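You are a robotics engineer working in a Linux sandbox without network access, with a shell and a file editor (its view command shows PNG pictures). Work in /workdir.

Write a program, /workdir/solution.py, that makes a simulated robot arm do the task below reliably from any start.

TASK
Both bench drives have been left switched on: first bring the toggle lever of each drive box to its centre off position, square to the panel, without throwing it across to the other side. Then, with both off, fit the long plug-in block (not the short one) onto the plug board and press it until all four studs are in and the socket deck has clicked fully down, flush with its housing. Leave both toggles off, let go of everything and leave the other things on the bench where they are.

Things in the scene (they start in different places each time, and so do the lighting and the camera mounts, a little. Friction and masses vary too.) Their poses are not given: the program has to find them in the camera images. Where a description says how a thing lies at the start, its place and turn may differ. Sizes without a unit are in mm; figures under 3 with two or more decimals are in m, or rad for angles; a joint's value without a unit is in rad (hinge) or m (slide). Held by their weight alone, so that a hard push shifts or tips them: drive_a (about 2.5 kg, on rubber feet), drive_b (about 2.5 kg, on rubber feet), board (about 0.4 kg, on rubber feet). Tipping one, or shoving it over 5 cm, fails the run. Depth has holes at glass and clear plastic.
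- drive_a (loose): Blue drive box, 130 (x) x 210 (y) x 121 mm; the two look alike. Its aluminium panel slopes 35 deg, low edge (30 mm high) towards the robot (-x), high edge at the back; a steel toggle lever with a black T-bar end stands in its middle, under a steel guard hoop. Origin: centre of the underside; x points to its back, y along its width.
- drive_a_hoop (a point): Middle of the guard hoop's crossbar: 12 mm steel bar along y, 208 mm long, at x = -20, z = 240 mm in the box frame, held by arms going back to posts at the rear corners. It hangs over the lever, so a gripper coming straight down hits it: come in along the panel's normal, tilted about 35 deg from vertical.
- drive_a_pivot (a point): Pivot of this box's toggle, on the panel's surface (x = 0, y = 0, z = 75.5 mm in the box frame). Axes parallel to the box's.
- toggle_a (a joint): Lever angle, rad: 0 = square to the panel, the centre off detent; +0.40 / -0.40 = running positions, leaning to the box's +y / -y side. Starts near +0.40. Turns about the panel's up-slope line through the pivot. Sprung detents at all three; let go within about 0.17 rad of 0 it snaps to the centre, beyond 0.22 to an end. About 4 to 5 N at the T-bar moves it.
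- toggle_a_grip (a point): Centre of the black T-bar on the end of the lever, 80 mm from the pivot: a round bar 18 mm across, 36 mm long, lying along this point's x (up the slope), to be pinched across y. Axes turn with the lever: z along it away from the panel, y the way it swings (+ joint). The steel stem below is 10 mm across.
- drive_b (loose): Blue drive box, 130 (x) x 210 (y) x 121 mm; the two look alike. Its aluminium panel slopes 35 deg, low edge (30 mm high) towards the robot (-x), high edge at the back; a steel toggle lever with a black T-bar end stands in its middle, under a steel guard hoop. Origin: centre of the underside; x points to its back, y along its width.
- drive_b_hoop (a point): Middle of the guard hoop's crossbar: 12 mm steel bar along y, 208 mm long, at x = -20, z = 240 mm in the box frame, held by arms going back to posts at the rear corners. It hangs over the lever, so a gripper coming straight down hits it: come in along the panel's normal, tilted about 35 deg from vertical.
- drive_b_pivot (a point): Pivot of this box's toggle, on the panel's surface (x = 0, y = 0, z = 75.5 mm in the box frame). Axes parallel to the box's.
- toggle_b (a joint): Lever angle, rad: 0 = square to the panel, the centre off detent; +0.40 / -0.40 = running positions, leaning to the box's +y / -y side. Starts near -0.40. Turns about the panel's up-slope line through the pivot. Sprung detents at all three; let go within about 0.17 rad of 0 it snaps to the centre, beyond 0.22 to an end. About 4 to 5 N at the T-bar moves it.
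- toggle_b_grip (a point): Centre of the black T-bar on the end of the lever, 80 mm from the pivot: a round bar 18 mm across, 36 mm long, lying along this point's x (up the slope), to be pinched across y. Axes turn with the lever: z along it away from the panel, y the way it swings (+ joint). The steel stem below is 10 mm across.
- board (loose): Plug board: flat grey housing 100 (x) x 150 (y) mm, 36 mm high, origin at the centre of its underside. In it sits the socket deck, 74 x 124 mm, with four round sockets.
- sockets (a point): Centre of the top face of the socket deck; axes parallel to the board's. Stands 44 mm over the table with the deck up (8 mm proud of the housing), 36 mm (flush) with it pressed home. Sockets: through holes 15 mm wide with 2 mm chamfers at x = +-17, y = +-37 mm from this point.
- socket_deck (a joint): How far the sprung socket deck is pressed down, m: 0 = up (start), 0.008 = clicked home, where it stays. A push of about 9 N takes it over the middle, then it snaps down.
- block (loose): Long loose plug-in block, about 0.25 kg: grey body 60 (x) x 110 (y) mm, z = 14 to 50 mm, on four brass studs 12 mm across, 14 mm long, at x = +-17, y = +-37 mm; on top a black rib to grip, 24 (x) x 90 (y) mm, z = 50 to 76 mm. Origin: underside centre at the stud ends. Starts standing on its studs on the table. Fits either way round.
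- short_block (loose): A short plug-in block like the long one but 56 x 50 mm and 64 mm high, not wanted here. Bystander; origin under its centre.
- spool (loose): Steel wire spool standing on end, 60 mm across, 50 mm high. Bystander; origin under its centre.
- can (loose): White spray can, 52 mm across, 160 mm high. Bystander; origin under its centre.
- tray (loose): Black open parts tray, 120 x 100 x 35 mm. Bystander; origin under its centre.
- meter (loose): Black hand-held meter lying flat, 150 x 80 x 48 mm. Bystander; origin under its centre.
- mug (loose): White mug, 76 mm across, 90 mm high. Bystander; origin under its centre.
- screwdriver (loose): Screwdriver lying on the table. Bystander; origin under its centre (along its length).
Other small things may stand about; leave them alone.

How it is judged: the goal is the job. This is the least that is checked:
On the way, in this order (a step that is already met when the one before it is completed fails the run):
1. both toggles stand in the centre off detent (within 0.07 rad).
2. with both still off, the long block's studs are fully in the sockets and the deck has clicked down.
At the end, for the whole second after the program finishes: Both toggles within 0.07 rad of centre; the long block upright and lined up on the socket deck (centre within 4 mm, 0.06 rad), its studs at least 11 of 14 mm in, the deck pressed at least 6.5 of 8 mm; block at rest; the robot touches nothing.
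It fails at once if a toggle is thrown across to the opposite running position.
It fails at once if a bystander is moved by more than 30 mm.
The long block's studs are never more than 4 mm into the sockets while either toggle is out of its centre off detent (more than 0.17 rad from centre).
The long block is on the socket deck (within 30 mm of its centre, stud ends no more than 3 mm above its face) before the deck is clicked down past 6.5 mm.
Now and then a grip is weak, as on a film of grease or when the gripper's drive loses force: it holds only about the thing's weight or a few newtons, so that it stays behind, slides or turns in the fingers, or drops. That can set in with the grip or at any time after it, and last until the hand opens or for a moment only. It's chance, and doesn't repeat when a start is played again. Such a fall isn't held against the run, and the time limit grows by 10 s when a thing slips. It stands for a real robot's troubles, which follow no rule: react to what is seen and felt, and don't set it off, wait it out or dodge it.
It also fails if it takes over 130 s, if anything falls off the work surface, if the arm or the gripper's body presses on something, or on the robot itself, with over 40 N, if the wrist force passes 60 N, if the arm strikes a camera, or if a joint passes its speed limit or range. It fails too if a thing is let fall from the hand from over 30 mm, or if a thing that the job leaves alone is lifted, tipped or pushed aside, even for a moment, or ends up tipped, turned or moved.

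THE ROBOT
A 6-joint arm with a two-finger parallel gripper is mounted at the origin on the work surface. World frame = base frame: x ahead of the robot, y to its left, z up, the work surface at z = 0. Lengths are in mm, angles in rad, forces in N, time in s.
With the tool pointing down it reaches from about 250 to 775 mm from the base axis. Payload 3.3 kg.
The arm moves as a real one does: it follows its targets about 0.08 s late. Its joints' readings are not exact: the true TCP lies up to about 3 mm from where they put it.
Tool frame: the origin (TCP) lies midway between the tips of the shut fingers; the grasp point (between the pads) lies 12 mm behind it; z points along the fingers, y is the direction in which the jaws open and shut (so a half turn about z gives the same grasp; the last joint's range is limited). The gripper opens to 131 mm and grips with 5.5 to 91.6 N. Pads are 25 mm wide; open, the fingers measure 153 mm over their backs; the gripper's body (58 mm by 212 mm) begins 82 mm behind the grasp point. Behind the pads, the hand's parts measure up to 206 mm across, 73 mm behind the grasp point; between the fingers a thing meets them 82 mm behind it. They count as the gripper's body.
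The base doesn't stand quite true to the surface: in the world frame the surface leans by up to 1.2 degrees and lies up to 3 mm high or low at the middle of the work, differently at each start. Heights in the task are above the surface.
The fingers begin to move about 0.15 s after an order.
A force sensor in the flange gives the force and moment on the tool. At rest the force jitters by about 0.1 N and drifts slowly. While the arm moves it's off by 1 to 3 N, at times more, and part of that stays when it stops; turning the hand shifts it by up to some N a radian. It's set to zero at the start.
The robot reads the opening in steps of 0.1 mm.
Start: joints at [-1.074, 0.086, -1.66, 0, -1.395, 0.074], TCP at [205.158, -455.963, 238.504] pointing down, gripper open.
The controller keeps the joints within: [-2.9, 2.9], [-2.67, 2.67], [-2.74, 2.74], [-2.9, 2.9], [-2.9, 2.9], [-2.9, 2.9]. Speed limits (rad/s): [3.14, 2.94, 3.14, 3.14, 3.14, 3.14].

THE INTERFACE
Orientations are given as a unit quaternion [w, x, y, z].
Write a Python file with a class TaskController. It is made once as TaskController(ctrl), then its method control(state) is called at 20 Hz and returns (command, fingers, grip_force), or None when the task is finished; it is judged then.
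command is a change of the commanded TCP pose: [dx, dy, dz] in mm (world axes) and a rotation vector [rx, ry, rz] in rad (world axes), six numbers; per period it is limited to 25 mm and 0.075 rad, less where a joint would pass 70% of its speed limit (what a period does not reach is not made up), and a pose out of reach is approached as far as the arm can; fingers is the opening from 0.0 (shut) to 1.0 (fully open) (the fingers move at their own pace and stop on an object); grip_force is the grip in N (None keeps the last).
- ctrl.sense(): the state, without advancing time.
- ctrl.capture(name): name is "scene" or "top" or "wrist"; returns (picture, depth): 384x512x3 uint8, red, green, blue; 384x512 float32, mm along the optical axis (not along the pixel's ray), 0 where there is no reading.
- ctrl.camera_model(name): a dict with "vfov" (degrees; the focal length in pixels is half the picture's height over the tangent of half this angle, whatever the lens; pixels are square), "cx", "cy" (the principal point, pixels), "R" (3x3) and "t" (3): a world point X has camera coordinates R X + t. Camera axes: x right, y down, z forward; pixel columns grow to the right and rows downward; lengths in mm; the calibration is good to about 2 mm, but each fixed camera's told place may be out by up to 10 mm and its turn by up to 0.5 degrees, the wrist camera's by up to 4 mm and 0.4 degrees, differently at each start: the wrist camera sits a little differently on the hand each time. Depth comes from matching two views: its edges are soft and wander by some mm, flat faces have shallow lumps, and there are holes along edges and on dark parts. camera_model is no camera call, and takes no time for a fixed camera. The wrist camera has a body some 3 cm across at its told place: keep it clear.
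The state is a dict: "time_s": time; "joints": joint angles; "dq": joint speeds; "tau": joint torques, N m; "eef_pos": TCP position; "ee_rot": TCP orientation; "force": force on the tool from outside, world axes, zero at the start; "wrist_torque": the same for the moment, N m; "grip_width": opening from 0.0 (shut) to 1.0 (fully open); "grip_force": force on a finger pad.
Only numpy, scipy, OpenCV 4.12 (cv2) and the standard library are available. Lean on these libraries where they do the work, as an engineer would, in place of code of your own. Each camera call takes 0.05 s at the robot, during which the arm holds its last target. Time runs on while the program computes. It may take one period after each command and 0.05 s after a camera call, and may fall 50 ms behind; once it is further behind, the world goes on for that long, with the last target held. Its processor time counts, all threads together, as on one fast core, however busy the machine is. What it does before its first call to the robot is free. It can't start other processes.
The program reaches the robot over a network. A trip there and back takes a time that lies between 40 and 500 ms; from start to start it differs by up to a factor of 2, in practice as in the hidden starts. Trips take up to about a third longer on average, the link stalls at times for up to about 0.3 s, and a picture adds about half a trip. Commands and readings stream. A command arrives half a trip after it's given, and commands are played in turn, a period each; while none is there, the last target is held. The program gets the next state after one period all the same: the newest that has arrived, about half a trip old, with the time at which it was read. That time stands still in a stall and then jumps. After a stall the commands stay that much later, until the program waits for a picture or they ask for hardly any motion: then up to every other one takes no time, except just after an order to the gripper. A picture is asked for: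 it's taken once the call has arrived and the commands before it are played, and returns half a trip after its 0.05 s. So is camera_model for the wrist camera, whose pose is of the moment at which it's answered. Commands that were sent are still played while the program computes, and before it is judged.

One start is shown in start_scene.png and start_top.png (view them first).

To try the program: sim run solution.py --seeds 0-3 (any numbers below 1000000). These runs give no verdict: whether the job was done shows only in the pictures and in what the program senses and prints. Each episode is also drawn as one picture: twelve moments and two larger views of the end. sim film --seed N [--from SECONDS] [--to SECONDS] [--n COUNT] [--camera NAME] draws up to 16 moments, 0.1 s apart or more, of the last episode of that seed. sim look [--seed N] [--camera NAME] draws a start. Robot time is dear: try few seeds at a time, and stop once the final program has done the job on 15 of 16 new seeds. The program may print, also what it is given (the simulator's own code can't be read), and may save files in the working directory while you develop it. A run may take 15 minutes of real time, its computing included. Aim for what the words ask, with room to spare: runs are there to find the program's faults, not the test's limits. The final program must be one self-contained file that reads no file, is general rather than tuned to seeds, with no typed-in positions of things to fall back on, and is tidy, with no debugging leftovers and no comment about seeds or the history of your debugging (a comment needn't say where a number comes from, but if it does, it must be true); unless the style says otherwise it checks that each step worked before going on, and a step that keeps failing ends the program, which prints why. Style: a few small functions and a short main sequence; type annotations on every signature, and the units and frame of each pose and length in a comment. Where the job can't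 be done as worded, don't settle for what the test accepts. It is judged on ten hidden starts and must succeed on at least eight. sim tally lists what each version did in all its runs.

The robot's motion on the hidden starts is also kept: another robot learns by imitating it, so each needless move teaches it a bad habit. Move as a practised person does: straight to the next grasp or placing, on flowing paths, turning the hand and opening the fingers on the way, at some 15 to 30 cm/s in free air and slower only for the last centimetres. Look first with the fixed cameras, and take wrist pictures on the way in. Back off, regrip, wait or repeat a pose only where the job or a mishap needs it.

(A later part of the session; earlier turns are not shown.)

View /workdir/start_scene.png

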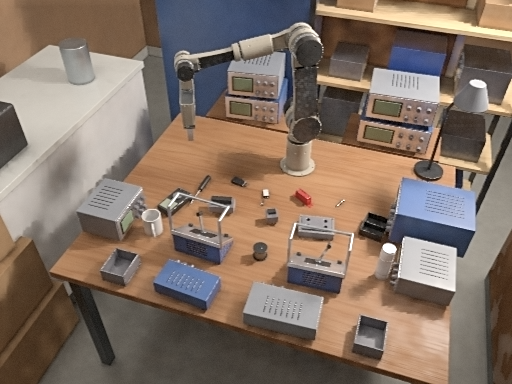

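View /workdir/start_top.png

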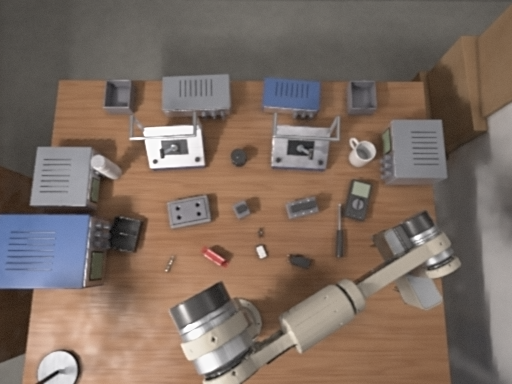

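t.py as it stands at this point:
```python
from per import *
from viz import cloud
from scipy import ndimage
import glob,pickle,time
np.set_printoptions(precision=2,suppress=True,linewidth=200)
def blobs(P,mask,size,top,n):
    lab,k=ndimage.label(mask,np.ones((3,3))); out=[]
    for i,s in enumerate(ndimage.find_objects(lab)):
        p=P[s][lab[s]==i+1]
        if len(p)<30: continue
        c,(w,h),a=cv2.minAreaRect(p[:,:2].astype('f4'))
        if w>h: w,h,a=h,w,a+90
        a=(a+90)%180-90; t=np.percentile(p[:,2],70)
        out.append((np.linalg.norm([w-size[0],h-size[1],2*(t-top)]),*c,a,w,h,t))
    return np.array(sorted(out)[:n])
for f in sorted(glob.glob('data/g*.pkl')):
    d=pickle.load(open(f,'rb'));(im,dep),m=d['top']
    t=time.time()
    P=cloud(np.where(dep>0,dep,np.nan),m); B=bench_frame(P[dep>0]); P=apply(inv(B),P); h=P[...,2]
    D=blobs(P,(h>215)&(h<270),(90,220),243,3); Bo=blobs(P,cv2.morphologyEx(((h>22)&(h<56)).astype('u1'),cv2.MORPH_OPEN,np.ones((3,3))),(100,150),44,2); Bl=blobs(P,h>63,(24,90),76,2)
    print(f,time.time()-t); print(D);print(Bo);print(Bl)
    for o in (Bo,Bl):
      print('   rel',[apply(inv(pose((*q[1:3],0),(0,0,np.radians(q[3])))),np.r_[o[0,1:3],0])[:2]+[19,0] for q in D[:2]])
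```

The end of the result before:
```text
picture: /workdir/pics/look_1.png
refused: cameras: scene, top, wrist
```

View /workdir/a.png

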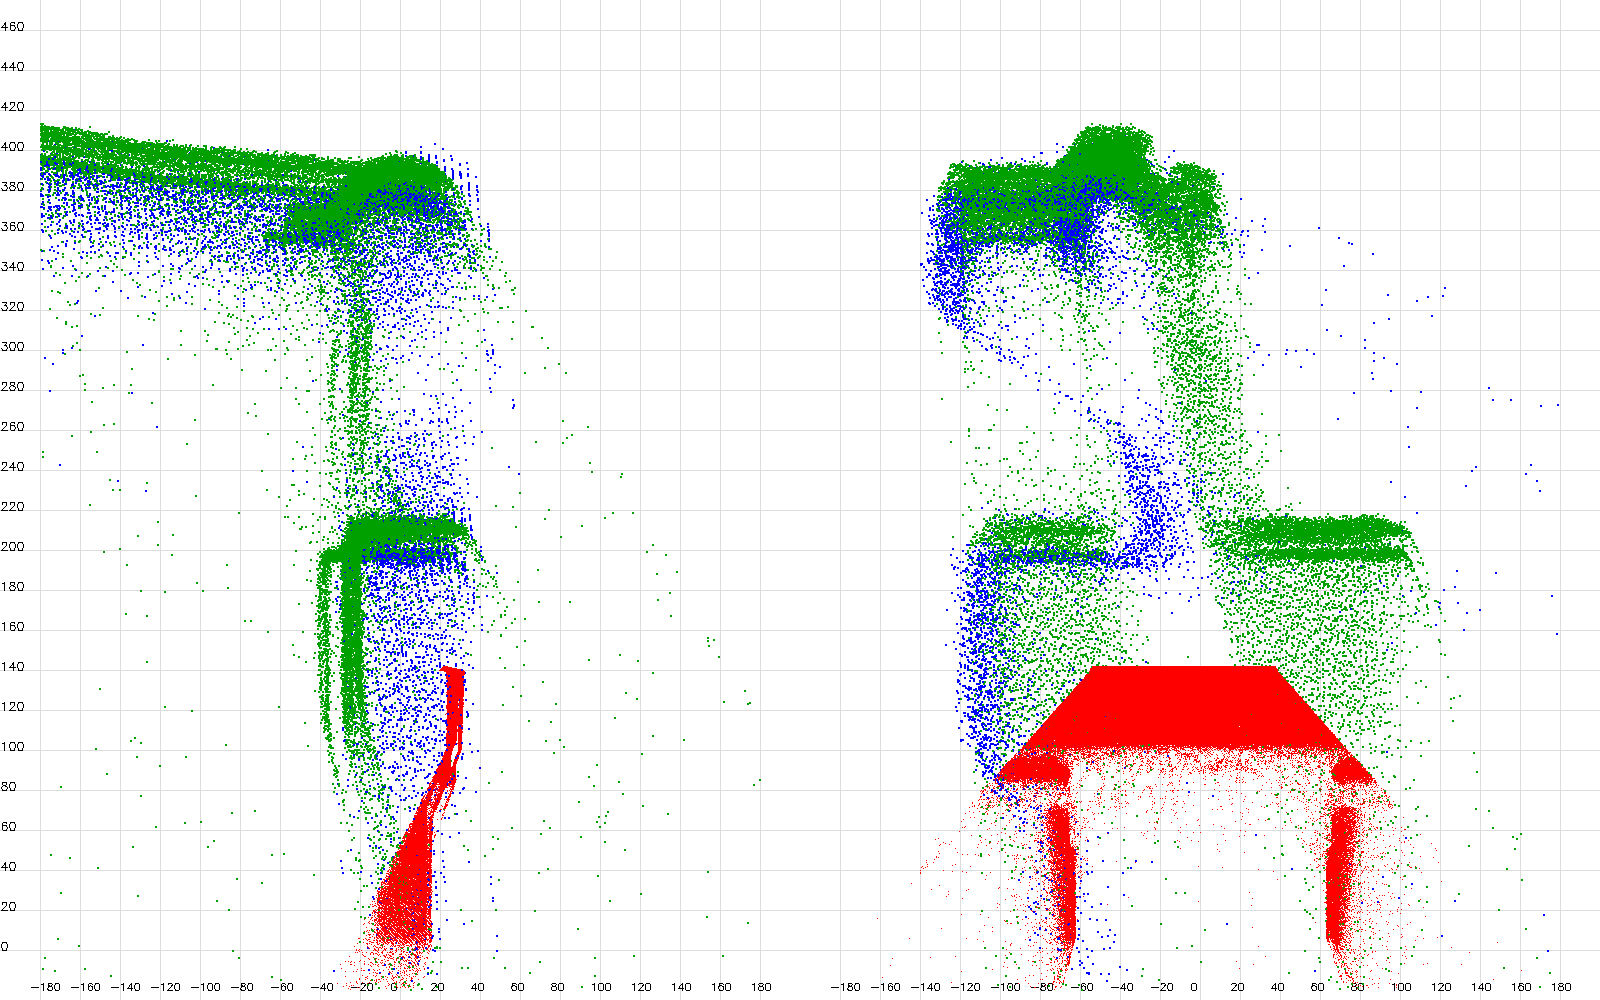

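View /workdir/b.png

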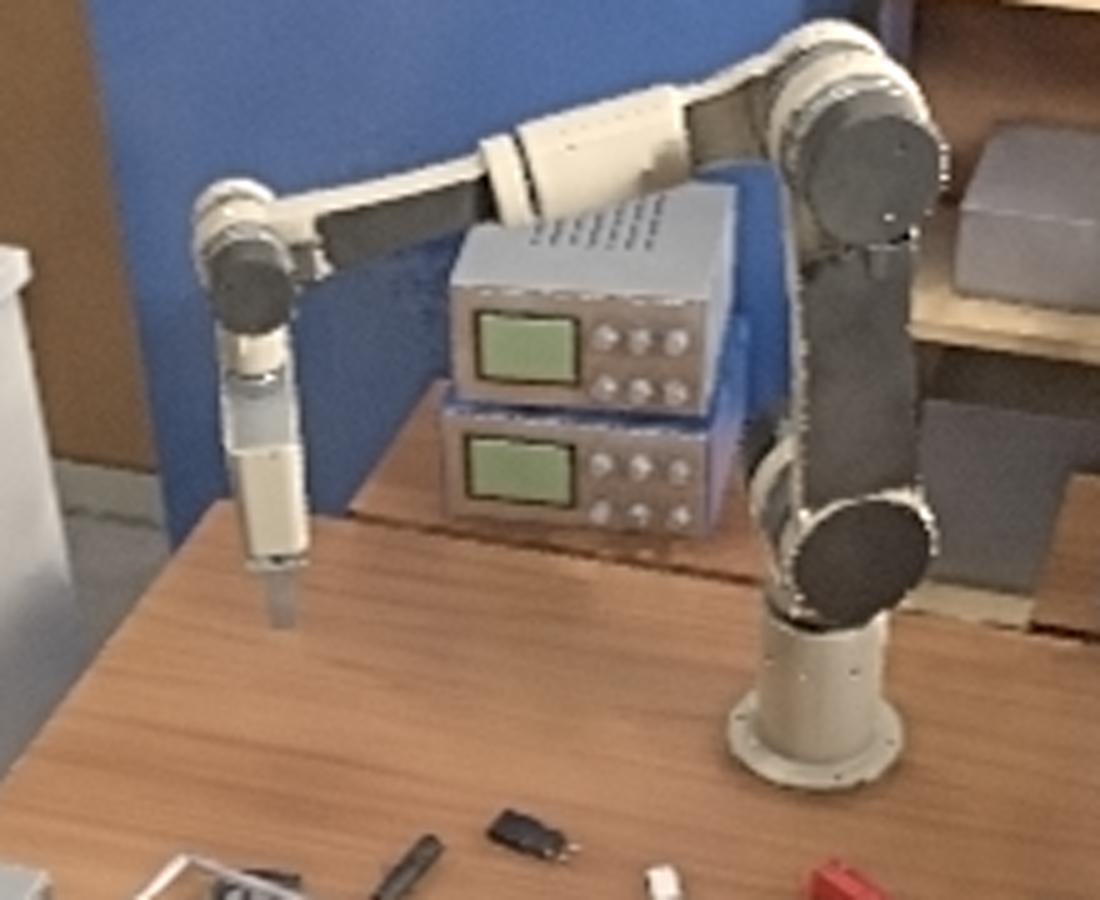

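```bash
cd /workdir; cat > solution.py <<'E'
"""Centre the toggles of both bench drives, then plug the long block into the board.

Lengths are in mm, angles in rad, forces in N, times in s. A pose is a 4x4 matrix,
in the world frame unless its comment names another.
"""
from __future__ import annotations

from collections.abc import Callable, Generator
from dataclasses import dataclass
from itertools import product
from typing import Any

import cv2
import numpy as np
from numpy.linalg import inv, norm
from scipy.interpolate import BPoly
from scipy.optimize import least_squares
from scipy.spatial.transform import Rotation

Array = np.ndarray
Command = tuple[Array, float, float]  # TCP step (mm, rad; world), opening (0..1), grip (N)
Steps = Generator[Command, None, Any]

PERIOD = 0.05        # s
FULL_OPEN = 131.0    # mm between the pads
TRAVEL_SPEED = 280.0  # mm/s in free air
TURN_SPEED = 1.1     # rad/s
SLOPE = np.radians(35)  # rad, a drive's panel against the bench


class StepFailed(Exception):
    """A step did not work; the message says why."""


# ---------------------------------------------------------------- geometry

def pose(xyz: Any = (0, 0, 0), rotvec: Any = (0, 0, 0)) -> Array:
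    """Pose from a position (mm) and a rotation vector (rad), both in the parent frame."""
    result = np.eye(4)
    result[:3, :3] = cv2.Rodrigues(np.array(rotvec, float))[0]
    result[:3, 3] = xyz
    return result


def apply(frame: Array, points: Any) -> Array:
    """Points (mm) given in `frame`, expressed in its parent frame."""
    return np.asarray(points) @ frame[:3, :3].T + frame[:3, 3]


def turn_between(start: Array, end: Array) -> Array:
    """Rotation vector (rad, world axes) that takes one pose's axes to another's."""
    return Rotation.from_matrix(end[:3, :3] @ start[:3, :3].T).as_rotvec()


def grid(xs: Any, ys: Any, zs: Any) -> Array:
    """All combinations of the coordinates, as rows."""
    return np.array(list(product(xs, ys, zs)), float)


def box(points: Array, centre: Any, size: Any) -> Array:
    """Signed distance (mm) of points from an axis-parallel box, all in one frame."""
    x, y, z = (abs(points[..., i] - centre[i]) - size[i] / 2 for i in range(3))
    outside = np.sqrt(np.maximum(x, 0) ** 2 + np.maximum(y, 0) ** 2 + np.maximum(z, 0) ** 2)
    return outside + np.minimum(np.maximum(np.maximum(x, y), z), 0)


DOWN = pose(rotvec=(np.pi, 0, 0))            # turns a z-up frame into a tool pointing down at it
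PIVOT = pose((0, 0, 75.5), (0, -SLOPE, 0))   # drive frame; x up the slope, z out of the panel
SOCKETS = grid((-17, 17), (-37, 37), [44])   # mm, board frame, deck up
HOOP = np.vstack([grid([-20], np.linspace(-104, 104, 17), [240]),   # mm, drive frame
                  grid(range(-5, 60, 15), (-104, 104), [240]),
                  grid([57], (-104, 104), range(130, 240, 20))])


def drive_distance(points: Array) -> Array:
    """Signed distance (mm) of points (drive frame) from the box and its hoop's crossbar."""
    wedge = np.maximum(box(points, (0, 0, 65), (130, 210, 130)), apply(inv(PIVOT), points)[..., 2])
    return np.minimum(wedge, box(points, (-20, 0, 240), (0, 208, 0)) - 6)


def board_distance(points: Array) -> Array:
    """Signed distance (mm) of points (board frame) from the housing and the raised deck."""
    return np.minimum(box(points, (0, 0, 18), (100, 150, 36)), box(points, (0, 0, 22), (74, 124, 44)))


def block_distance(points: Array) -> Array:
    """Signed distance (mm) of points (block frame) from the long block's body and rib."""
    return np.minimum(box(points, (0, 0, 32), (60, 110, 36)), box(points, (0, 0, 45), (24, 90, 62)))


def hand_distance(points: Array, opening: float) -> Array:
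    """Signed distance (mm) of points (tool frame) from body, wrist, camera and fingers."""
    mirrored = np.stack([points[..., 0], abs(points[..., 1]), points[..., 2]], -1)
    return np.min([box(points, (0, 0, -148), (58, 212, 126)),
                   box(points, (0, 0, -300), (80, 80, 180)),
                   box(points, (66, -8, -183), (36, 36, 36)),
                   box(mirrored, (0, opening / 2 + 6, -43), (26, 12, 86))], 0)


@dataclass
class Shape:
    """A thing to look for; its origin is the centre of its underside."""
    name: str
    distance: Callable[[Array], Array]
    size: tuple[float, float]  # mm, footprint along its own x and y
    max_yaw: float             # rad, how far it may be turned on the bench, either way


DRIVE = Shape("drive box", drive_distance, (130, 210), 1.0)
BOARD = Shape("plug board", board_distance, (100, 150), np.pi / 2)
BLOCK = Shape("long block", block_distance, (60, 110), np.pi / 2)


# -------------------------------------------------------------- perception

class View:
    """One picture with its depth turned into world points."""

    def __init__(self, picture: Array, depth: Array, model: dict, camera: Array) -> None:
        focal = len(depth) / 2 / np.tan(np.radians(model["vfov"]) / 2)
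        self.lens = np.array([[focal, 0, model["cx"]], [0, focal, model["cy"]], [0, 0, 1]])
        self.camera = camera  # pose of the camera, world
        self.picture = picture
        # Readings on depth edges are blends of near and far, so they are left out.
        spread = cv2.morphologyEx(depth, cv2.MORPH_GRADIENT, cv2.getStructuringElement(cv2.MORPH_CROSS, (3, 3)))
        rows, cols = np.nonzero((depth > 100) & (spread < 8 * depth / focal))
        rays = np.c_[cols, rows, np.ones(len(rows))] @ inv(self.lens).T
        self.points = apply(camera, rays * depth[rows, cols, None])  # mm, world

    def project(self, points: Array) -> Array:
        """Pixels (column, row) of world points (mm)."""
        rays = apply(inv(self.camera), points) @ self.lens.T
        return rays[..., :2] / rays[..., 2:]


def camera_pose(model: dict) -> Array:
    """World pose of a camera from its model."""
    return inv(np.vstack([np.c_[model["R"], model["t"]], [0, 0, 0, 1]]))


def find_bench(view: View) -> Array:
    """World pose of the bench frame: on the work surface, under the robot's base."""
    points = view.points[::15]
    points = points[(abs(points[:, 2]) < 30) & (norm(points[:, :2], axis=1) < 850)]
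    if len(points) < 100:
        raise StepFailed("the work surface is not in the picture")
    basis = np.c_[points[:, :2], np.ones(len(points))]
    plane = np.array([0, 0, np.median(points[:, 2])])
    for band in (15, 8, 5, 3, 3):
        near = abs(basis @ plane - points[:, 2]) < band
        plane = np.linalg.lstsq(basis[near], points[near, 2], rcond=None)[0]
    return pose((0, 0, plane[2]), (plane[1], -plane[0], 0))


def search(points: Array, shape: Shape) -> Array:
    """Rough pose at which `shape`, standing upright, best explains the heights of `points`.

    Points (mm) and pose are in the bench frame.
    """
    cell, side, clip = 5.0, 400, 20.0  # mm per cell, cells per side of the map, mm
    cells = np.rint(points[:, :2] / cell).astype(int) + side // 2
    keep = ((cells >= 0) & (cells < side)).all(1) & (abs(points[:, 2] - 55) < 75)
    heights = np.full((side, side), np.nan, np.float32)
    np.fmax.at(heights.ravel(), cells[keep] @ (side, 1), points[keep, 2].astype(np.float32))

    # Expected heights on a grid over the footprint and just outside it.
    xs, ys = (np.r_[-s / 2 - 10, np.linspace(-s / 2 + 7, s / 2 - 7, 7), s / 2 + 10] for s in shape.size)
    columns = grid(xs, ys, range(0, 130, 2)).reshape(81, -1, 3)
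    expected = (columns[..., 2] * (shape.distance(columns) <= 0)).max(1).astype(np.float32)

    likely = cv2.dilate(np.uint8(abs(heights - expected[40]) < 8), np.ones((5, 5)))
    spots = 2 * np.argwhere(likely[::2, ::2])
    spots = spots[norm(spots - side // 2, axis=1) * cell < 830]
    best = (0.45 * clip, None)
    for yaw in np.arange(-shape.max_yaw, shape.max_yaw, 0.15):
        offsets = np.rint(apply(pose(rotvec=(0, 0, yaw)), columns[:, 0])[:, :2] / cell).astype(int)
        errors = abs(heights.ravel()[(spots @ (side, 1))[:, None] + offsets @ (side, 1)] - expected)
        costs = np.where(np.isnan(errors), clip / 2, np.minimum(errors, clip)).mean(1)
        if costs.min(initial=clip) < best[0]:
            best = (costs.min(), pose((*(spots[costs.argmin()] - side // 2) * cell, 0), (0, 0, yaw)))
    if best[1] is None:
        raise StepFailed(f"no upright {shape.name} is to be seen")
    search.cost = best[0]
    return best[1]


def fit(view: View, shape: Shape, guess: Array) -> Array:
    """World pose of `shape`, shifted and turned about its z from `guess` to fit the depth."""
    points = view.points[norm(view.points[:, :2] - guess[:2, 3], axis=1) < max(shape.size)]
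    points = points[apply(inv(guess), points)[:, 2] > 20]
    points = points[::len(points) // 2500 + 1]
    for band in (15, 5):
        local = apply(inv(guess), points)
        local = local[abs(shape.distance(local)) < band]
        if len(local) < 60:
            raise StepFailed(f"the {shape.name} is not where it was expected")
        found = least_squares(lambda p: shape.distance(apply(pose(p[:3], (0, 0, p[3] / 50)), local)),
                              np.zeros(4), loss="soft_l1", x_scale=5.0, ftol=1e-4, max_nfev=15).x
        guess = guess @ inv(pose(found[:3], (0, 0, found[3] / 50)))
    return guess


def locate(view: View, shape: Shape, bench: Array, besides: Array | None = None) -> Array:
    """World pose of `shape` anywhere in the picture, other than the one at pose `besides`."""
    points = view.points
    if besides is not None:
        points = points[norm(points[:, :2] - besides[:2, 3], axis=1) > 120]
    return fit(view, shape, bench @ search(apply(inv(bench), points), shape))
E
cat > t.py <<'E'
from solution import *
import glob,pickle,time
np.set_printoptions(precision=2,suppress=True,linewidth=200)
def s(T): return np.r_[T[:3,3],np.degrees(np.arctan2(T[1,0],T[0,0]))]
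for f in sorted(glob.glob('data/g*.pkl')):
    d=pickle.load(open(f,'rb'));(im,dep),m=d['top']
    t=time.process_time()
    v=View(im,dep,m,camera_pose(m)); B=find_bench(v); print(f,time.process_time()-t)
    for sh in (DRIVE,BOARD,BLOCK):
        t=time.process_time()
        T=locate(v,sh,B); print('  ',sh.name,s(inv(B)@T),search.cost,round(time.process_time()-t,3),end=' | ')
        try: T=locate(v,sh,B,T); print(s(inv(B)@T),search.cost)
        except StepFailed as e: print(e)
E
OMP_NUM_THREADS=1 OPENBLAS_NUM_THREADS=1 python3 t.py
```

```text
data/g20275.pkl 0.05065035200000001
   drive box [ 622.27 -244.32    2.66   -5.22] 5.834535 0.061 | [660.63 247.61   0.33 -11.26] 5.891383
   plug board [410.93 197.16  -1.34  10.68] 3.8178134 0.054 | [ 430.27 -440.29   -9.05   80.89] 6.578887
   long block [ 434.14 -212.76   -0.13    8.56] 5.8550696 0.049 | no upright long block is to be seen
data/g23057.pkl 0.019227687999999965
   drive box [ 642.97 -274.68   -0.78   -0.04] 6.019758 0.048 | [672.78 269.36   2.24  -8.37] 6.197181
   plug board [480.27 227.41  -0.54   3.95] 4.540333 0.052 | [ 471.68 -372.35   -9.32  -97.78] 7.0073414
   long block [ 452.17 -164.91    0.94  -63.29] 5.84364 0.049 | no upright long block is to be seen
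data/g32646.pkl 0.02379419099999991
   drive box [ 622.8  -285.22    3.73   15.83] 6.4706306 0.065 | [528.91 306.1    2.6   -4.2 ] 6.5436425
   plug board [372.95 367.88  -1.3   -6.47] 4.374376 0.052 | [ 440.29 -428.81   -9.24  -82.4 ] 6.6304708
   long block [ 371.42 -259.46    1.03  -52.63] 5.004691 0.048 | no upright long block is to be seen
data/g38643.pkl 0.01918007899999985
   drive box [ 686.45 -242.22    3.21   11.19] 5.625129 0.068 | [635.04 272.76   2.94  -7.87] 6.6069984
   plug board [ 496.91 -316.93   -0.62   12.24] 3.4727068 0.067 | [ 451.47 -501.48   -7.74  -73.5 ] 6.8593616
   long block [457.38 240.1   -0.34  76.8 ] 5.843523 0.06 | [ 610.1  -468.86    9.76   81.36] 8.932654
data/g39022.pkl 0.021257878999999757
   drive box [650.94 295.75   3.02  16.66] 6.197287 0.069 | [ 558.76 -298.62    2.54    1.62] 6.3006825
   plug board [469.54 217.29  -1.07  -5.32] 3.679206 0.075 | [ 467.98 -487.15   -9.98  -96.35] 7.2725496
   long block [ 311.83 -346.62   -0.36   54.1 ] 6.105373 0.063 | no upright long block is to be seen
data/g57306.pkl 0.028642053
   drive box [598.12 236.2    1.55  17.51] 5.926547 0.062 | [ 620.68 -306.      1.59  -11.94] 6.0956807
   plug board [449.7  159.25  -0.54   6.94] 3.6132047 0.064 | [ 432.34 -432.07   -9.58  -79.13] 6.863223
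   long block [ 457.19 -187.54   -0.02    4.28] 5.612299 0.062 | no upright long block is to be seen
data/g57788.pkl 0.018794048999999813
   drive box [617.34 265.23   2.34  12.71] 5.5448146 0.07 | [ 633.37 -267.9     3.51   14.75] 6.412646
   plug board [432.5  278.06  -0.61   6.76] 3.806529 0.057 | [ 451.21 -473.16   -8.04  -79.54] 6.3152304
   long block [533.63 -74.24  -0.06  59.18] 5.6096087 0.05 | no upright long block is to be seen
data/g73587.pkl 0.013567086000000117
   drive box [614.53 311.82   1.16 -16.23] 5.870463 0.058 | [ 575.92 -136.16    2.84  -26.34] 6.420474
   plug board [ 377.26 -248.87   -0.88   -9.28] 3.026347 0.064 | [ 472.69 -468.46   -7.96   80.3 ] 6.320234
   long block [430.53 167.01  -0.08 -59.17] 5.3650575 0.058 | [ 658.96 -484.33   13.42   76.42] 8.729088
data/g82500.pkl 0.019125287999999685
   drive box [662.57 175.16   1.09 -13.54] 5.349761 0.057 | [ 610.33 -198.09    2.     26.71] 6.3308115
   plug board [499.78 172.4   -0.71 -12.62] 4.0744753 0.057 | [ 453.28 -406.09   -8.76   92.17] 6.4170184
   long block [ 419.73 -255.83   -0.66  -61.79] 5.34981 0.058 | no upright long block is to be seen
data/g83740.pkl 0.018384398000000246
   drive box [654.99 145.8    4.16  -5.27] 5.6039844 0.073 | [ 601.97 -235.93    2.96   14.93] 6.617115
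   plug board [ 386.03 -172.49   -1.7    11.03] 3.0528517 0.083 | [ 460.92 -432.98   -8.88   73.09] 6.261501
   long block [411.76 172.64  -0.89 -31.32] 4.7499433 0.066 | no upright long block is to be seen
data/g84618.pkl 0.017992608000000132
   drive box [671.63 154.94   0.47  -0.91] 6.1695457 0.057 | [ 598.07 -296.32    0.45   -8.33] 6.215062
   plug board [ 441.9  -284.26   -0.95   -5.01] 4.9753585 0.065 | [ 514.78 -468.61   -8.2    73.04] 7.6185136
   long block [530.32 246.81   0.41 -27.72] 6.235898 0.047 | no upright long block is to be seen
data/g94374.pkl 0.012715236000000019
   drive box [576.56 328.63   2.96  23.  ] 5.7954545 0.053 | [ 698.93 -151.08    1.2    -2.75] 7.0229177
   plug board [425.76 235.76  -0.44   0.95] 4.764581 0.056 | [ 426.03 -455.99   -8.95   56.41] 6.7615695
   long block [483.29 -70.6   -1.    64.25] 4.9464493 0.046 | no upright long block is to be seen
```

```bash
cd /workdir; python3 - <<'E'
s=open('solution.py').read()
s=s.replace("5.0, 400, 20.0","5.0, 400, 11.0").replace("best = (0.45 * clip, None)","best = (0.7, None)")
s=s.replace("np.where(np.isnan(errors), clip / 2, np.minimum(errors, clip)).mean(1)","np.where(np.isnan(errors), 0.4, np.minimum(errors / clip, 1) ** 2).mean(1)").replace("spread < 8 *","spread < 12 *")
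s=s.replace("-s / 2 - 10, np.linspace(-s / 2 + 7, s / 2 - 7, 7), s / 2 + 10","-s / 2 - 14, np.linspace(-s / 2 + 8, s / 2 - 8, 7), s / 2 + 14")
open('solution.py','w').write(s)
E
OMP_NUM_THREADS=1 OPENBLAS_NUM_THREADS=1 python3 t.py | sort -k1,1 -s
```

```text
   drive box [ 622.47 -242.15    2.72   -5.45] 0.24743977 0.099 | [662.89 246.15   2.24 -11.07] 0.2505152
   drive box [ 643.42 -273.41   -0.15   -0.71] 0.23272899 0.068 | [673.39 269.47   2.53  -8.73] 0.3018196
   drive box [529.35 307.67   2.7   -4.37] 0.25480273 0.079 | [ 622.61 -284.56    3.     15.74] 0.29130435
   drive box [635.48 272.95   3.    -7.89] 0.26479253 0.073 | [ 685.61 -237.43    3.32   10.97] 0.27735054
   drive box [ 560.03 -306.37    3.39    2.21] 0.25143352 0.102 | [651.43 295.26   3.35  16.51] 0.26546496
   drive box [ 622.35 -300.49    1.93  -11.82] 0.24043322 0.059 | [595.54 245.17   1.39  17.31] 0.24819337
   drive box [617.65 263.82   2.23  12.44] 0.2113942 0.068 | [ 633.28 -265.87    3.61   14.81] 0.2761636
   drive box [614.64 311.87   1.54 -16.09] 0.23188896 0.077 | [ 573.6  -140.67    2.91  -26.22] 0.2655253
   drive box [662.76 174.77   1.02 -13.44] 0.21257968 0.071 | [ 609.39 -197.78    1.     26.67] 0.24594323
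   drive box [654.23 145.52   3.99  -5.25] 0.23873414 0.074 | [ 602.08 -235.85    3.29   14.89] 0.284376
   drive box [673.64 165.59   1.85  -1.02] 0.27792454 0.073 | [ 599.28 -294.63    1.68   -8.22] 0.28940174
   drive box [572.78 321.6   -2.26  23.08] 0.2183796 0.071 | [ 696.19 -151.34   -0.99   -3.15] 0.30280405
   long block [ 433.78 -212.29   -0.17    8.04] 0.26298988 0.077 | [ 598.9  -483.75   10.31   25.77] 0.37241215
   long block [ 452.13 -164.83    1.02  -62.85] 0.28155622 0.06 | [ 694.11 -457.06    7.86   56.92] 0.3976666
   long block [ 372.23 -258.89    0.62  -53.06] 0.2410416 0.08 | [ 694.57 -448.06    8.61  -95.71] 0.43236727
   long block [457.57 240.17  -0.59  76.92] 0.25378272 0.083 | [ 610.33 -468.67    9.98  -98.52] 0.3917012
   long block [ 312.67 -346.74   -0.52   55.29] 0.2705691 0.067 | [ 632.08 -496.43    9.32   89.71] 0.40582916
   long block [ 456.92 -186.96   -0.34    5.46] 0.23494104 0.061 | the long block is not where it was expected
   long block [533.9  -73.99  -0.08  59.8 ] 0.26997232 0.072 | [ 691.63 -443.55    9.04  -77.75] 0.43298566
   long block [429.99 167.69  -0.05 -57.85] 0.25362188 0.05 | [ 658.15 -484.39   12.93   72.08] 0.39732897
   long block [ 419.18 -256.25   -0.71  -62.2 ] 0.24680342 0.074 | [ 606.75 -479.79    9.02   43.86] 0.40465173
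   long block [412.11 172.51  -0.76 -29.97] 0.17071806 0.074 | [ 637.19 -470.54    9.53  -88.82] 0.39067128
   long block [530.99 246.74   0.41 -27.19] 0.29475224 0.059 | the long block is not where it was expected
   long block [483.91 -70.85  -1.19  64.87] 0.23286307 0.057 | [ 660.61 -462.73    1.71   -2.88] 0.37801284
   plug board [411.   197.23  -1.29  10.7 ] 0.13602762 0.102 | [ 430.31 -438.98   -9.08 -100.37] 0.31297258
   plug board [480.2  227.51  -0.41   3.71] 0.14442469 0.07 | [ 471.25 -372.26   -9.34  -98.11] 0.33236137
   plug board [373.03 368.02  -1.33  -6.66] 0.13586506 0.092 | [ 440.03 -428.72   -9.72  -82.37] 0.33572948
   plug board [ 496.86 -317.     -0.62   12.39] 0.12534213 0.058 | [ 449.42 -496.11   -8.32  -77.32] 0.3169554
   plug board [469.52 217.18  -1.15  -5.36] 0.12944019 0.098 | [ 468.72 -487.42   -9.86   81.46] 0.35490188
   plug board [449.67 159.32  -0.8    7.15] 0.1120685 0.059 | [ 433.17 -431.71   -9.79  -79.89] 0.32375464
   plug board [432.3  278.01  -0.86   6.67] 0.1265946 0.068 | [ 451.55 -474.16   -7.97  -80.79] 0.27575067
   plug board [ 377.18 -248.74   -0.8    -9.32] 0.11208376 0.083 | [ 472.41 -468.39   -7.85  -99.37] 0.27666596
   plug board [499.76 172.61  -0.89 -12.79] 0.13882281 0.062 | [ 453.27 -406.14   -8.66  -87.84] 0.30919737
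   plug board [ 385.97 -172.52   -1.75   10.81] 0.10515556 0.086 | [ 461.7  -433.35   -8.94   71.36] 0.31708533
   plug board [ 441.88 -284.33   -0.84   -5.03] 0.1892374 0.072 | [ 515.78 -463.83   -8.39 -101.6 ] 0.37287465
   plug board [425.63 235.61  -0.69   0.84] 0.1994165 0.072 | [ 426.   -455.98   -9.21   56.38] 0.34679094
data/g20275.pkl 0.10186951500000019
data/g23057.pkl 0.03295686500000006
data/g32646.pkl 0.031402613000000024
data/g38643.pkl 0.03774231600000011
data/g39022.pkl 0.027725573000000114
data/g57306.pkl 0.027359342999999647
data/g57788.pkl 0.018220977999999555
data/g73587.pkl 0.019898098999999725
data/g82500.pkl 0.01889781800000012
data/g83740.pkl 0.019877729000000066
data/g84618.pkl 0.022419830000000474
data/g94374.pkl 0.015719687000000704
```

```bash
cd /workdir; cp solution.py base.py; cat > exp1.py <<'E'
import sys; sys.path.insert(0,'/workdir')
from base import *
import pickle
class TaskController:
    def __init__(s,c):
        s.c=c; s.g=s.run(); s.log=[]; s.pics=[]; s.open=131; s.force=20
    def meas(s): return pose(s.st['eef_pos'],Rotation.from_quat(s.st['ee_rot'],scalar_first=True).as_rotvec())
    def control(s,st):
        s.st=st; c=next(s.g,None); s.log.append((s.st,s.T.copy(),s.open))
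        if c is None:
            fn='/workdir/data/e%d.pkl'%s.id; print(fn); pickle.dump((s.log,s.pics),open(fn,'wb'))
        return c
    def step(s,T):
        d=np.r_[T[:3,3]-s.T[:3,3],turn_between(s.T,T)]; s.T=T; return d,s.open/131,s.force
    def move(s,T,v=200):
        A=s.T; r=turn_between(A,T); d=T[:3,3]-A[:3,3]
        n=int(max(norm(d)/v,norm(r)/.7,.4)/.05)
        for i in range(1,n+1):
            u=.5-.5*np.cos(np.pi*i/n); P=pose(rotvec=r*u)@A; P[:3,3]=A[:3,3]+d*u; yield s.step(P)
    def hold(s,n):
        for _ in range(n): yield s.step(s.T)
    def look(s,tag,g):
        im,dep=s.c.capture('wrist'); s.st=s.c.sense(); M=s.meas()
        print(tag,s.st['time_s'],(M-s.T)[:3,3].round(2),turn_between(s.T,M).round(4),s.st['joints'].round(2),s.st['force'].round(1))
        s.T=M
        s.pics.append((tag,im,dep,s.wm,M@s.mount,M,g)); return View(im,dep,s.wm,M@s.mount)
    def run(s):
        s.T=s.meas(); m=s.c.camera_model('top'); s.id=int(abs(m['t'][0])*1000)%100000
        v=View(*s.c.capture('top'),m,camera_pose(m)); B=find_bench(v)
        s.wm=s.c.camera_model('wrist'); s.mount=inv(s.T)@camera_pose(s.wm)
        a=locate(v,DRIVE,B); b=locate(v,DRIVE,B,a); bo=locate(v,BOARD,B); bl=locate(v,BLOCK,B)
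        for D in sorted([a,b],key=lambda T:T[1,3]):
            s.open=110
            yield from s.move(D@PIVOT@pose((0,0,160))@DOWN); yield from s.hold(2)
            w=s.look('drive',D); D2=fit(w,DRIVE,D); print((inv(D)@D2)[:3,3]); D=D2
            yield from s.move(D@PIVOT@pose((0,0,65))@DOWN,120)
            s.open=0; yield from s.hold(35); print('w',s.st['grip_width']*131,s.st['force'])
            s.open=60; yield from s.hold(8)
            yield from s.move(D@PIVOT@pose((0,0,190))@DOWN); yield from s.hold(2)
            s.look('drive_off',D)
        side=np.sign(bo[1,3]-bl[1,3])
        G=[pose((0,0,56),(0,0,k*np.pi/2))@DOWN for k in (1,-1)]
        g=max(G,key=lambda g:(bl@g)[:2,0]@[1,side*.3])
        yield from s.move(pose((330,s.T[1,3],200))@DOWN)
        yield from s.move(bl@pose((0,0,145))@g)
        yield from s.move(bl@pose((0,0,70))@g); yield from s.hold(2)
        b2=fit(s.look('block',bl),BLOCK,bl); bo[:3,3]+=(b2-bl)[:3,3]; print((inv(bl)@b2)[:3,3]); bl=b2
        yield from s.move(bl@g,100)
        s.open=0; s.force=40; yield from s.hold(25); print('w',s.st['grip_width']*131,s.st['force'])
        yield from s.move(bl@pose((0,0,100))@g)
        g=max(G,key=lambda g:(bo@g)[1,0]*side)
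        yield from s.move(bo@pose((0,0,100))@g@pose((-115,0,0))); yield from s.hold(2)
        w=s.look('board',bo); b2=fit(w,BOARD,bo); print((inv(bo)@b2)[:3,3]); bo=b2
        h=fit(w,BLOCK,s.T@inv(g)); g2=inv(h)@s.T; print(g2[:3,3])
        yield from s.move(bo@pose((0,0,70))@g2)
        yield from s.move(bo@pose((0,0,50))@g2); yield from s.hold(12)
        s.look('above',bo); f0=s.st['force']
        for z in [46,44,42,40,38,34,31,29,27,25,23,22,21,20,19,18,17]:
            yield from s.move(bo@pose((0,0,z))@g2); yield from s.hold(10)
            f=s.st['force']-f0; print(z,f.round(1),(s.meas()-s.T)[:3,3].round(2))
            if f[2]>22: break
        s.open=60; yield from s.hold(10)
        yield from s.move(bo@pose((0,0,100))@g2); yield from s.hold(2); s.look('end',bo)
E
sim run exp1.py --seeds 0-1
```

```text
seed 0: ran (36.63 s, 0.12 s of it while the program computed)
  peaks (forces smoothed over 0.04 s; joint_speed as a share of its limit): {'wrist_N': 33.62, 'joint_speed': 0.45}
  printed:
    drive 3.5833 [-0.31  0.15  0.78] [-0.0004 -0.001   0.0004] [-0.72  0.13 -1.76  0.61 -0.98 -1.24] [-5.  -2.7 -2.1]
    [-11.35530429   2.8759361   -0.51657892]
    w 17.489967982924224 [ 1.09584763 -1.72181906 -7.92212485]
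    drive_off 7.725 [ 0.09  0.36 -0.14] [ 0.0009 -0.0006 -0.0003] [-0.77  0.07 -1.77  0.61 -1.05 -1.26] [-4.5 -2.3 -2.6]
    drive 11.0167 [-0.09 -0.24  0.06] [ 0.0009 -0.0001  0.0008] [ 0.6  -0.15 -2.12 -0.34 -0.62  0.6 ] [-4.5 -2.7 -2.1]
    [-14.28307896  -3.78678081  -2.69804448]
    w 17.489967982924224 [-0.40923428 -1.02071325  0.52727692]
    drive_off 15.1667 [ 0.65 -1.69 -0.89] [-0.0018  0.0006 -0.0022] [ 0.64 -0.25 -2.16 -0.36 -0.69  0.63] [-5.  -2.4 -2.1]
    block 18.9083 [-1.04  0.53 -0.24] [ 0.0018  0.0025 -0.0012] [-0.08  0.27 -1.7   0.02 -1.18  0.45] [-2.7 -0.4  0. ]
    [-4.20030723 10.20892654  1.92418308]
    w 23.781323372465312 [-3.01806127 -0.12223068 -1.85234162]
    board 25.1 [0.69 0.53 0.85] [0.0024 0.0016 0.0021] [ 0.43  0.05 -1.87  0.02 -1.22 -1.27] [-3.4 -9.1 -2.3]
    [ 0.60908464 -5.48815706 -0.27509084]
    [-1.42806692  1.1970174  56.5014619 ]
    above 27.3 [-0.27 -0.1  -0.61] [-0.0003  0.0007 -0.0002] [ 0.64  0.19 -1.83  0.01 -1.12 -0.99] [-3.4 -8.7 -2.2]
    46 [-0.4  0.   0.1] [1.21 0.94 2.16]
    44 [-0.1  0.2  0.2] [0.37 0.09 0.48]
    42 [ 0.4 -0.4  5.5] [0.75 0.31 1.05]
    40 [-0.1  0.5  1.9] [0.48 0.09 0.43]
    38 [-0.2  0.2  0.3] [0.65 0.18 0.91]
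    34 [-1.5 -3.3 14.3] [0.77 0.34 1.73]
    31 [-4.4 -7.6 34.5] [1.4  0.69 4.2 ]
    end 35.1667 [-0.56  0.68 -0.84] [0.0004 0.0008 0.0014] [ 0.64  0.14 -1.77  0.01 -1.23 -0.99] [-3.5 -8.3 -0.7]
    /workdir/data/e57788.pkl
seed 1: ran (39.65 s, 0.07 s of it while the program computed)
  peaks (forces smoothed over 0.04 s; joint_speed as a share of its limit): {'wrist_N': 30.81, 'joint_speed': 0.64}
  printed:
    drive 4.125 [-0.17 -0.07  0.68] [-0.0004 -0.0009  0.0002] [-0.75  0.17 -1.72  0.6  -1.01 -1.28] [-1.2  3.8  1.1]
    [-0.43950156 -7.62497817  5.08796806]
    w 17.489967982924224 [  1.62071694   1.64939356 -10.33847095]
    drive_off 8.5083 [ 0.14 -0.55  0.22] [-0.0002 -0.0011 -0.0013] [-0.78  0.13 -1.7   0.59 -1.07 -1.26] [-0.7  3.5  1.5]
    drive 12.5917 [-0.06  0.26 -0.47] [0.0014 0.0008 0.0011] [ 0.98 -0.08 -2.09 -0.65 -0.92  1.4 ] [-0.4  3.6  1.6]
    [  4.01916342 -13.04120459  -1.68440799]
    w 17.489967982924224 [ 4.96720779  0.75565393 -6.74391328]
    drive_off 17.025 [ 0.61 -0.76 -0.26] [-0.0002 -0.0004 -0.0012] [ 0.99 -0.15 -2.1  -0.63 -0.98  1.37] [-0.7  3.1  1.4]
    block 21.9583 [-0.6   1.13 -0.52] [0.0014 0.0023 0.0014] [-0.52  0.08 -1.93 -0.01 -1.16 -1.12] [0.2 5.  0.1]
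    [10.73975351 -3.90041034  6.26486104]
    w 23.90715048025614 [ 0.63427281  5.29634029 -0.40909162]
    board 27.6917 [-0.11 -0.43  0.75] [ 0.0001 -0.0018 -0.0001] [ 0.65 -0.01 -1.93  0.02 -1.23 -0.8 ] [-2.2  5.7 -1.8]
    [ 3.65674047 -1.98061534 -3.08513056]
    [ 1.18785213 -0.42823258 56.35829535]
    above 30.025 [-0.08  0.12 -0.28] [ 0.0001  0.0005 -0.0004] [ 0.8   0.25 -1.76  0.02 -1.14 -0.71] [-2.4  5.6 -1.7]
    46 [ 0.5 -0.  -0.3] [1.15 1.26 1.41]
    44 [-0.3  0.2 -0. ] [0.37 0.12 0.59]
    42 [-0.7  0.8  5.5] [0.66 0.35 0.88]
    40 [0.4 0.6 2.2] [ 0.47 -0.    0.28]
    38 [ 0.1  0.  -0.1] [0.76 0.19 1.16]
    34 [-1.7  0.3 13.1] [1.09 0.41 1.62]
    31 [-6.8 -2.7 31.9] [1.57 0.82 4.13]
    end 38.1083 [-0.9   0.59 -1.08] [-0.0005  0.0012  0.0022] [ 0.8   0.2  -1.71  0.02 -1.24 -0.71] [-2.3  6.1 -0.1]
    /workdir/data/e32646.pkl
seed 0 drawn, picture: /workdir/pics/film_14_0.png
seed 1 drawn, picture: /workdir/pics/film_14_1.png
2 run
```

View /workdir/pics/film_14_0.png

```bash
cd /workdir; cat > t3.py <<'E'
import pickle,sys,cv2,numpy as np
log,pics=pickle.load(open(sys.argv[1],'rb'))
o=[]
for tag,im,dep,*_ in pics:
    h=cv2.applyColorMap(np.clip((dep-140)*1,0,255).astype('u1'),cv2.COLORMAP_TURBO);h[dep==0]=0
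    o.append(np.hstack([im[:290,:,::-1],h[:290]]))
cv2.imwrite('a.png',np.vstack([np.hstack(o[i:i+2]) for i in range(0,8,2)]))
E
python3 t3.py data/e57788.pkl
```

View /workdir/a.png

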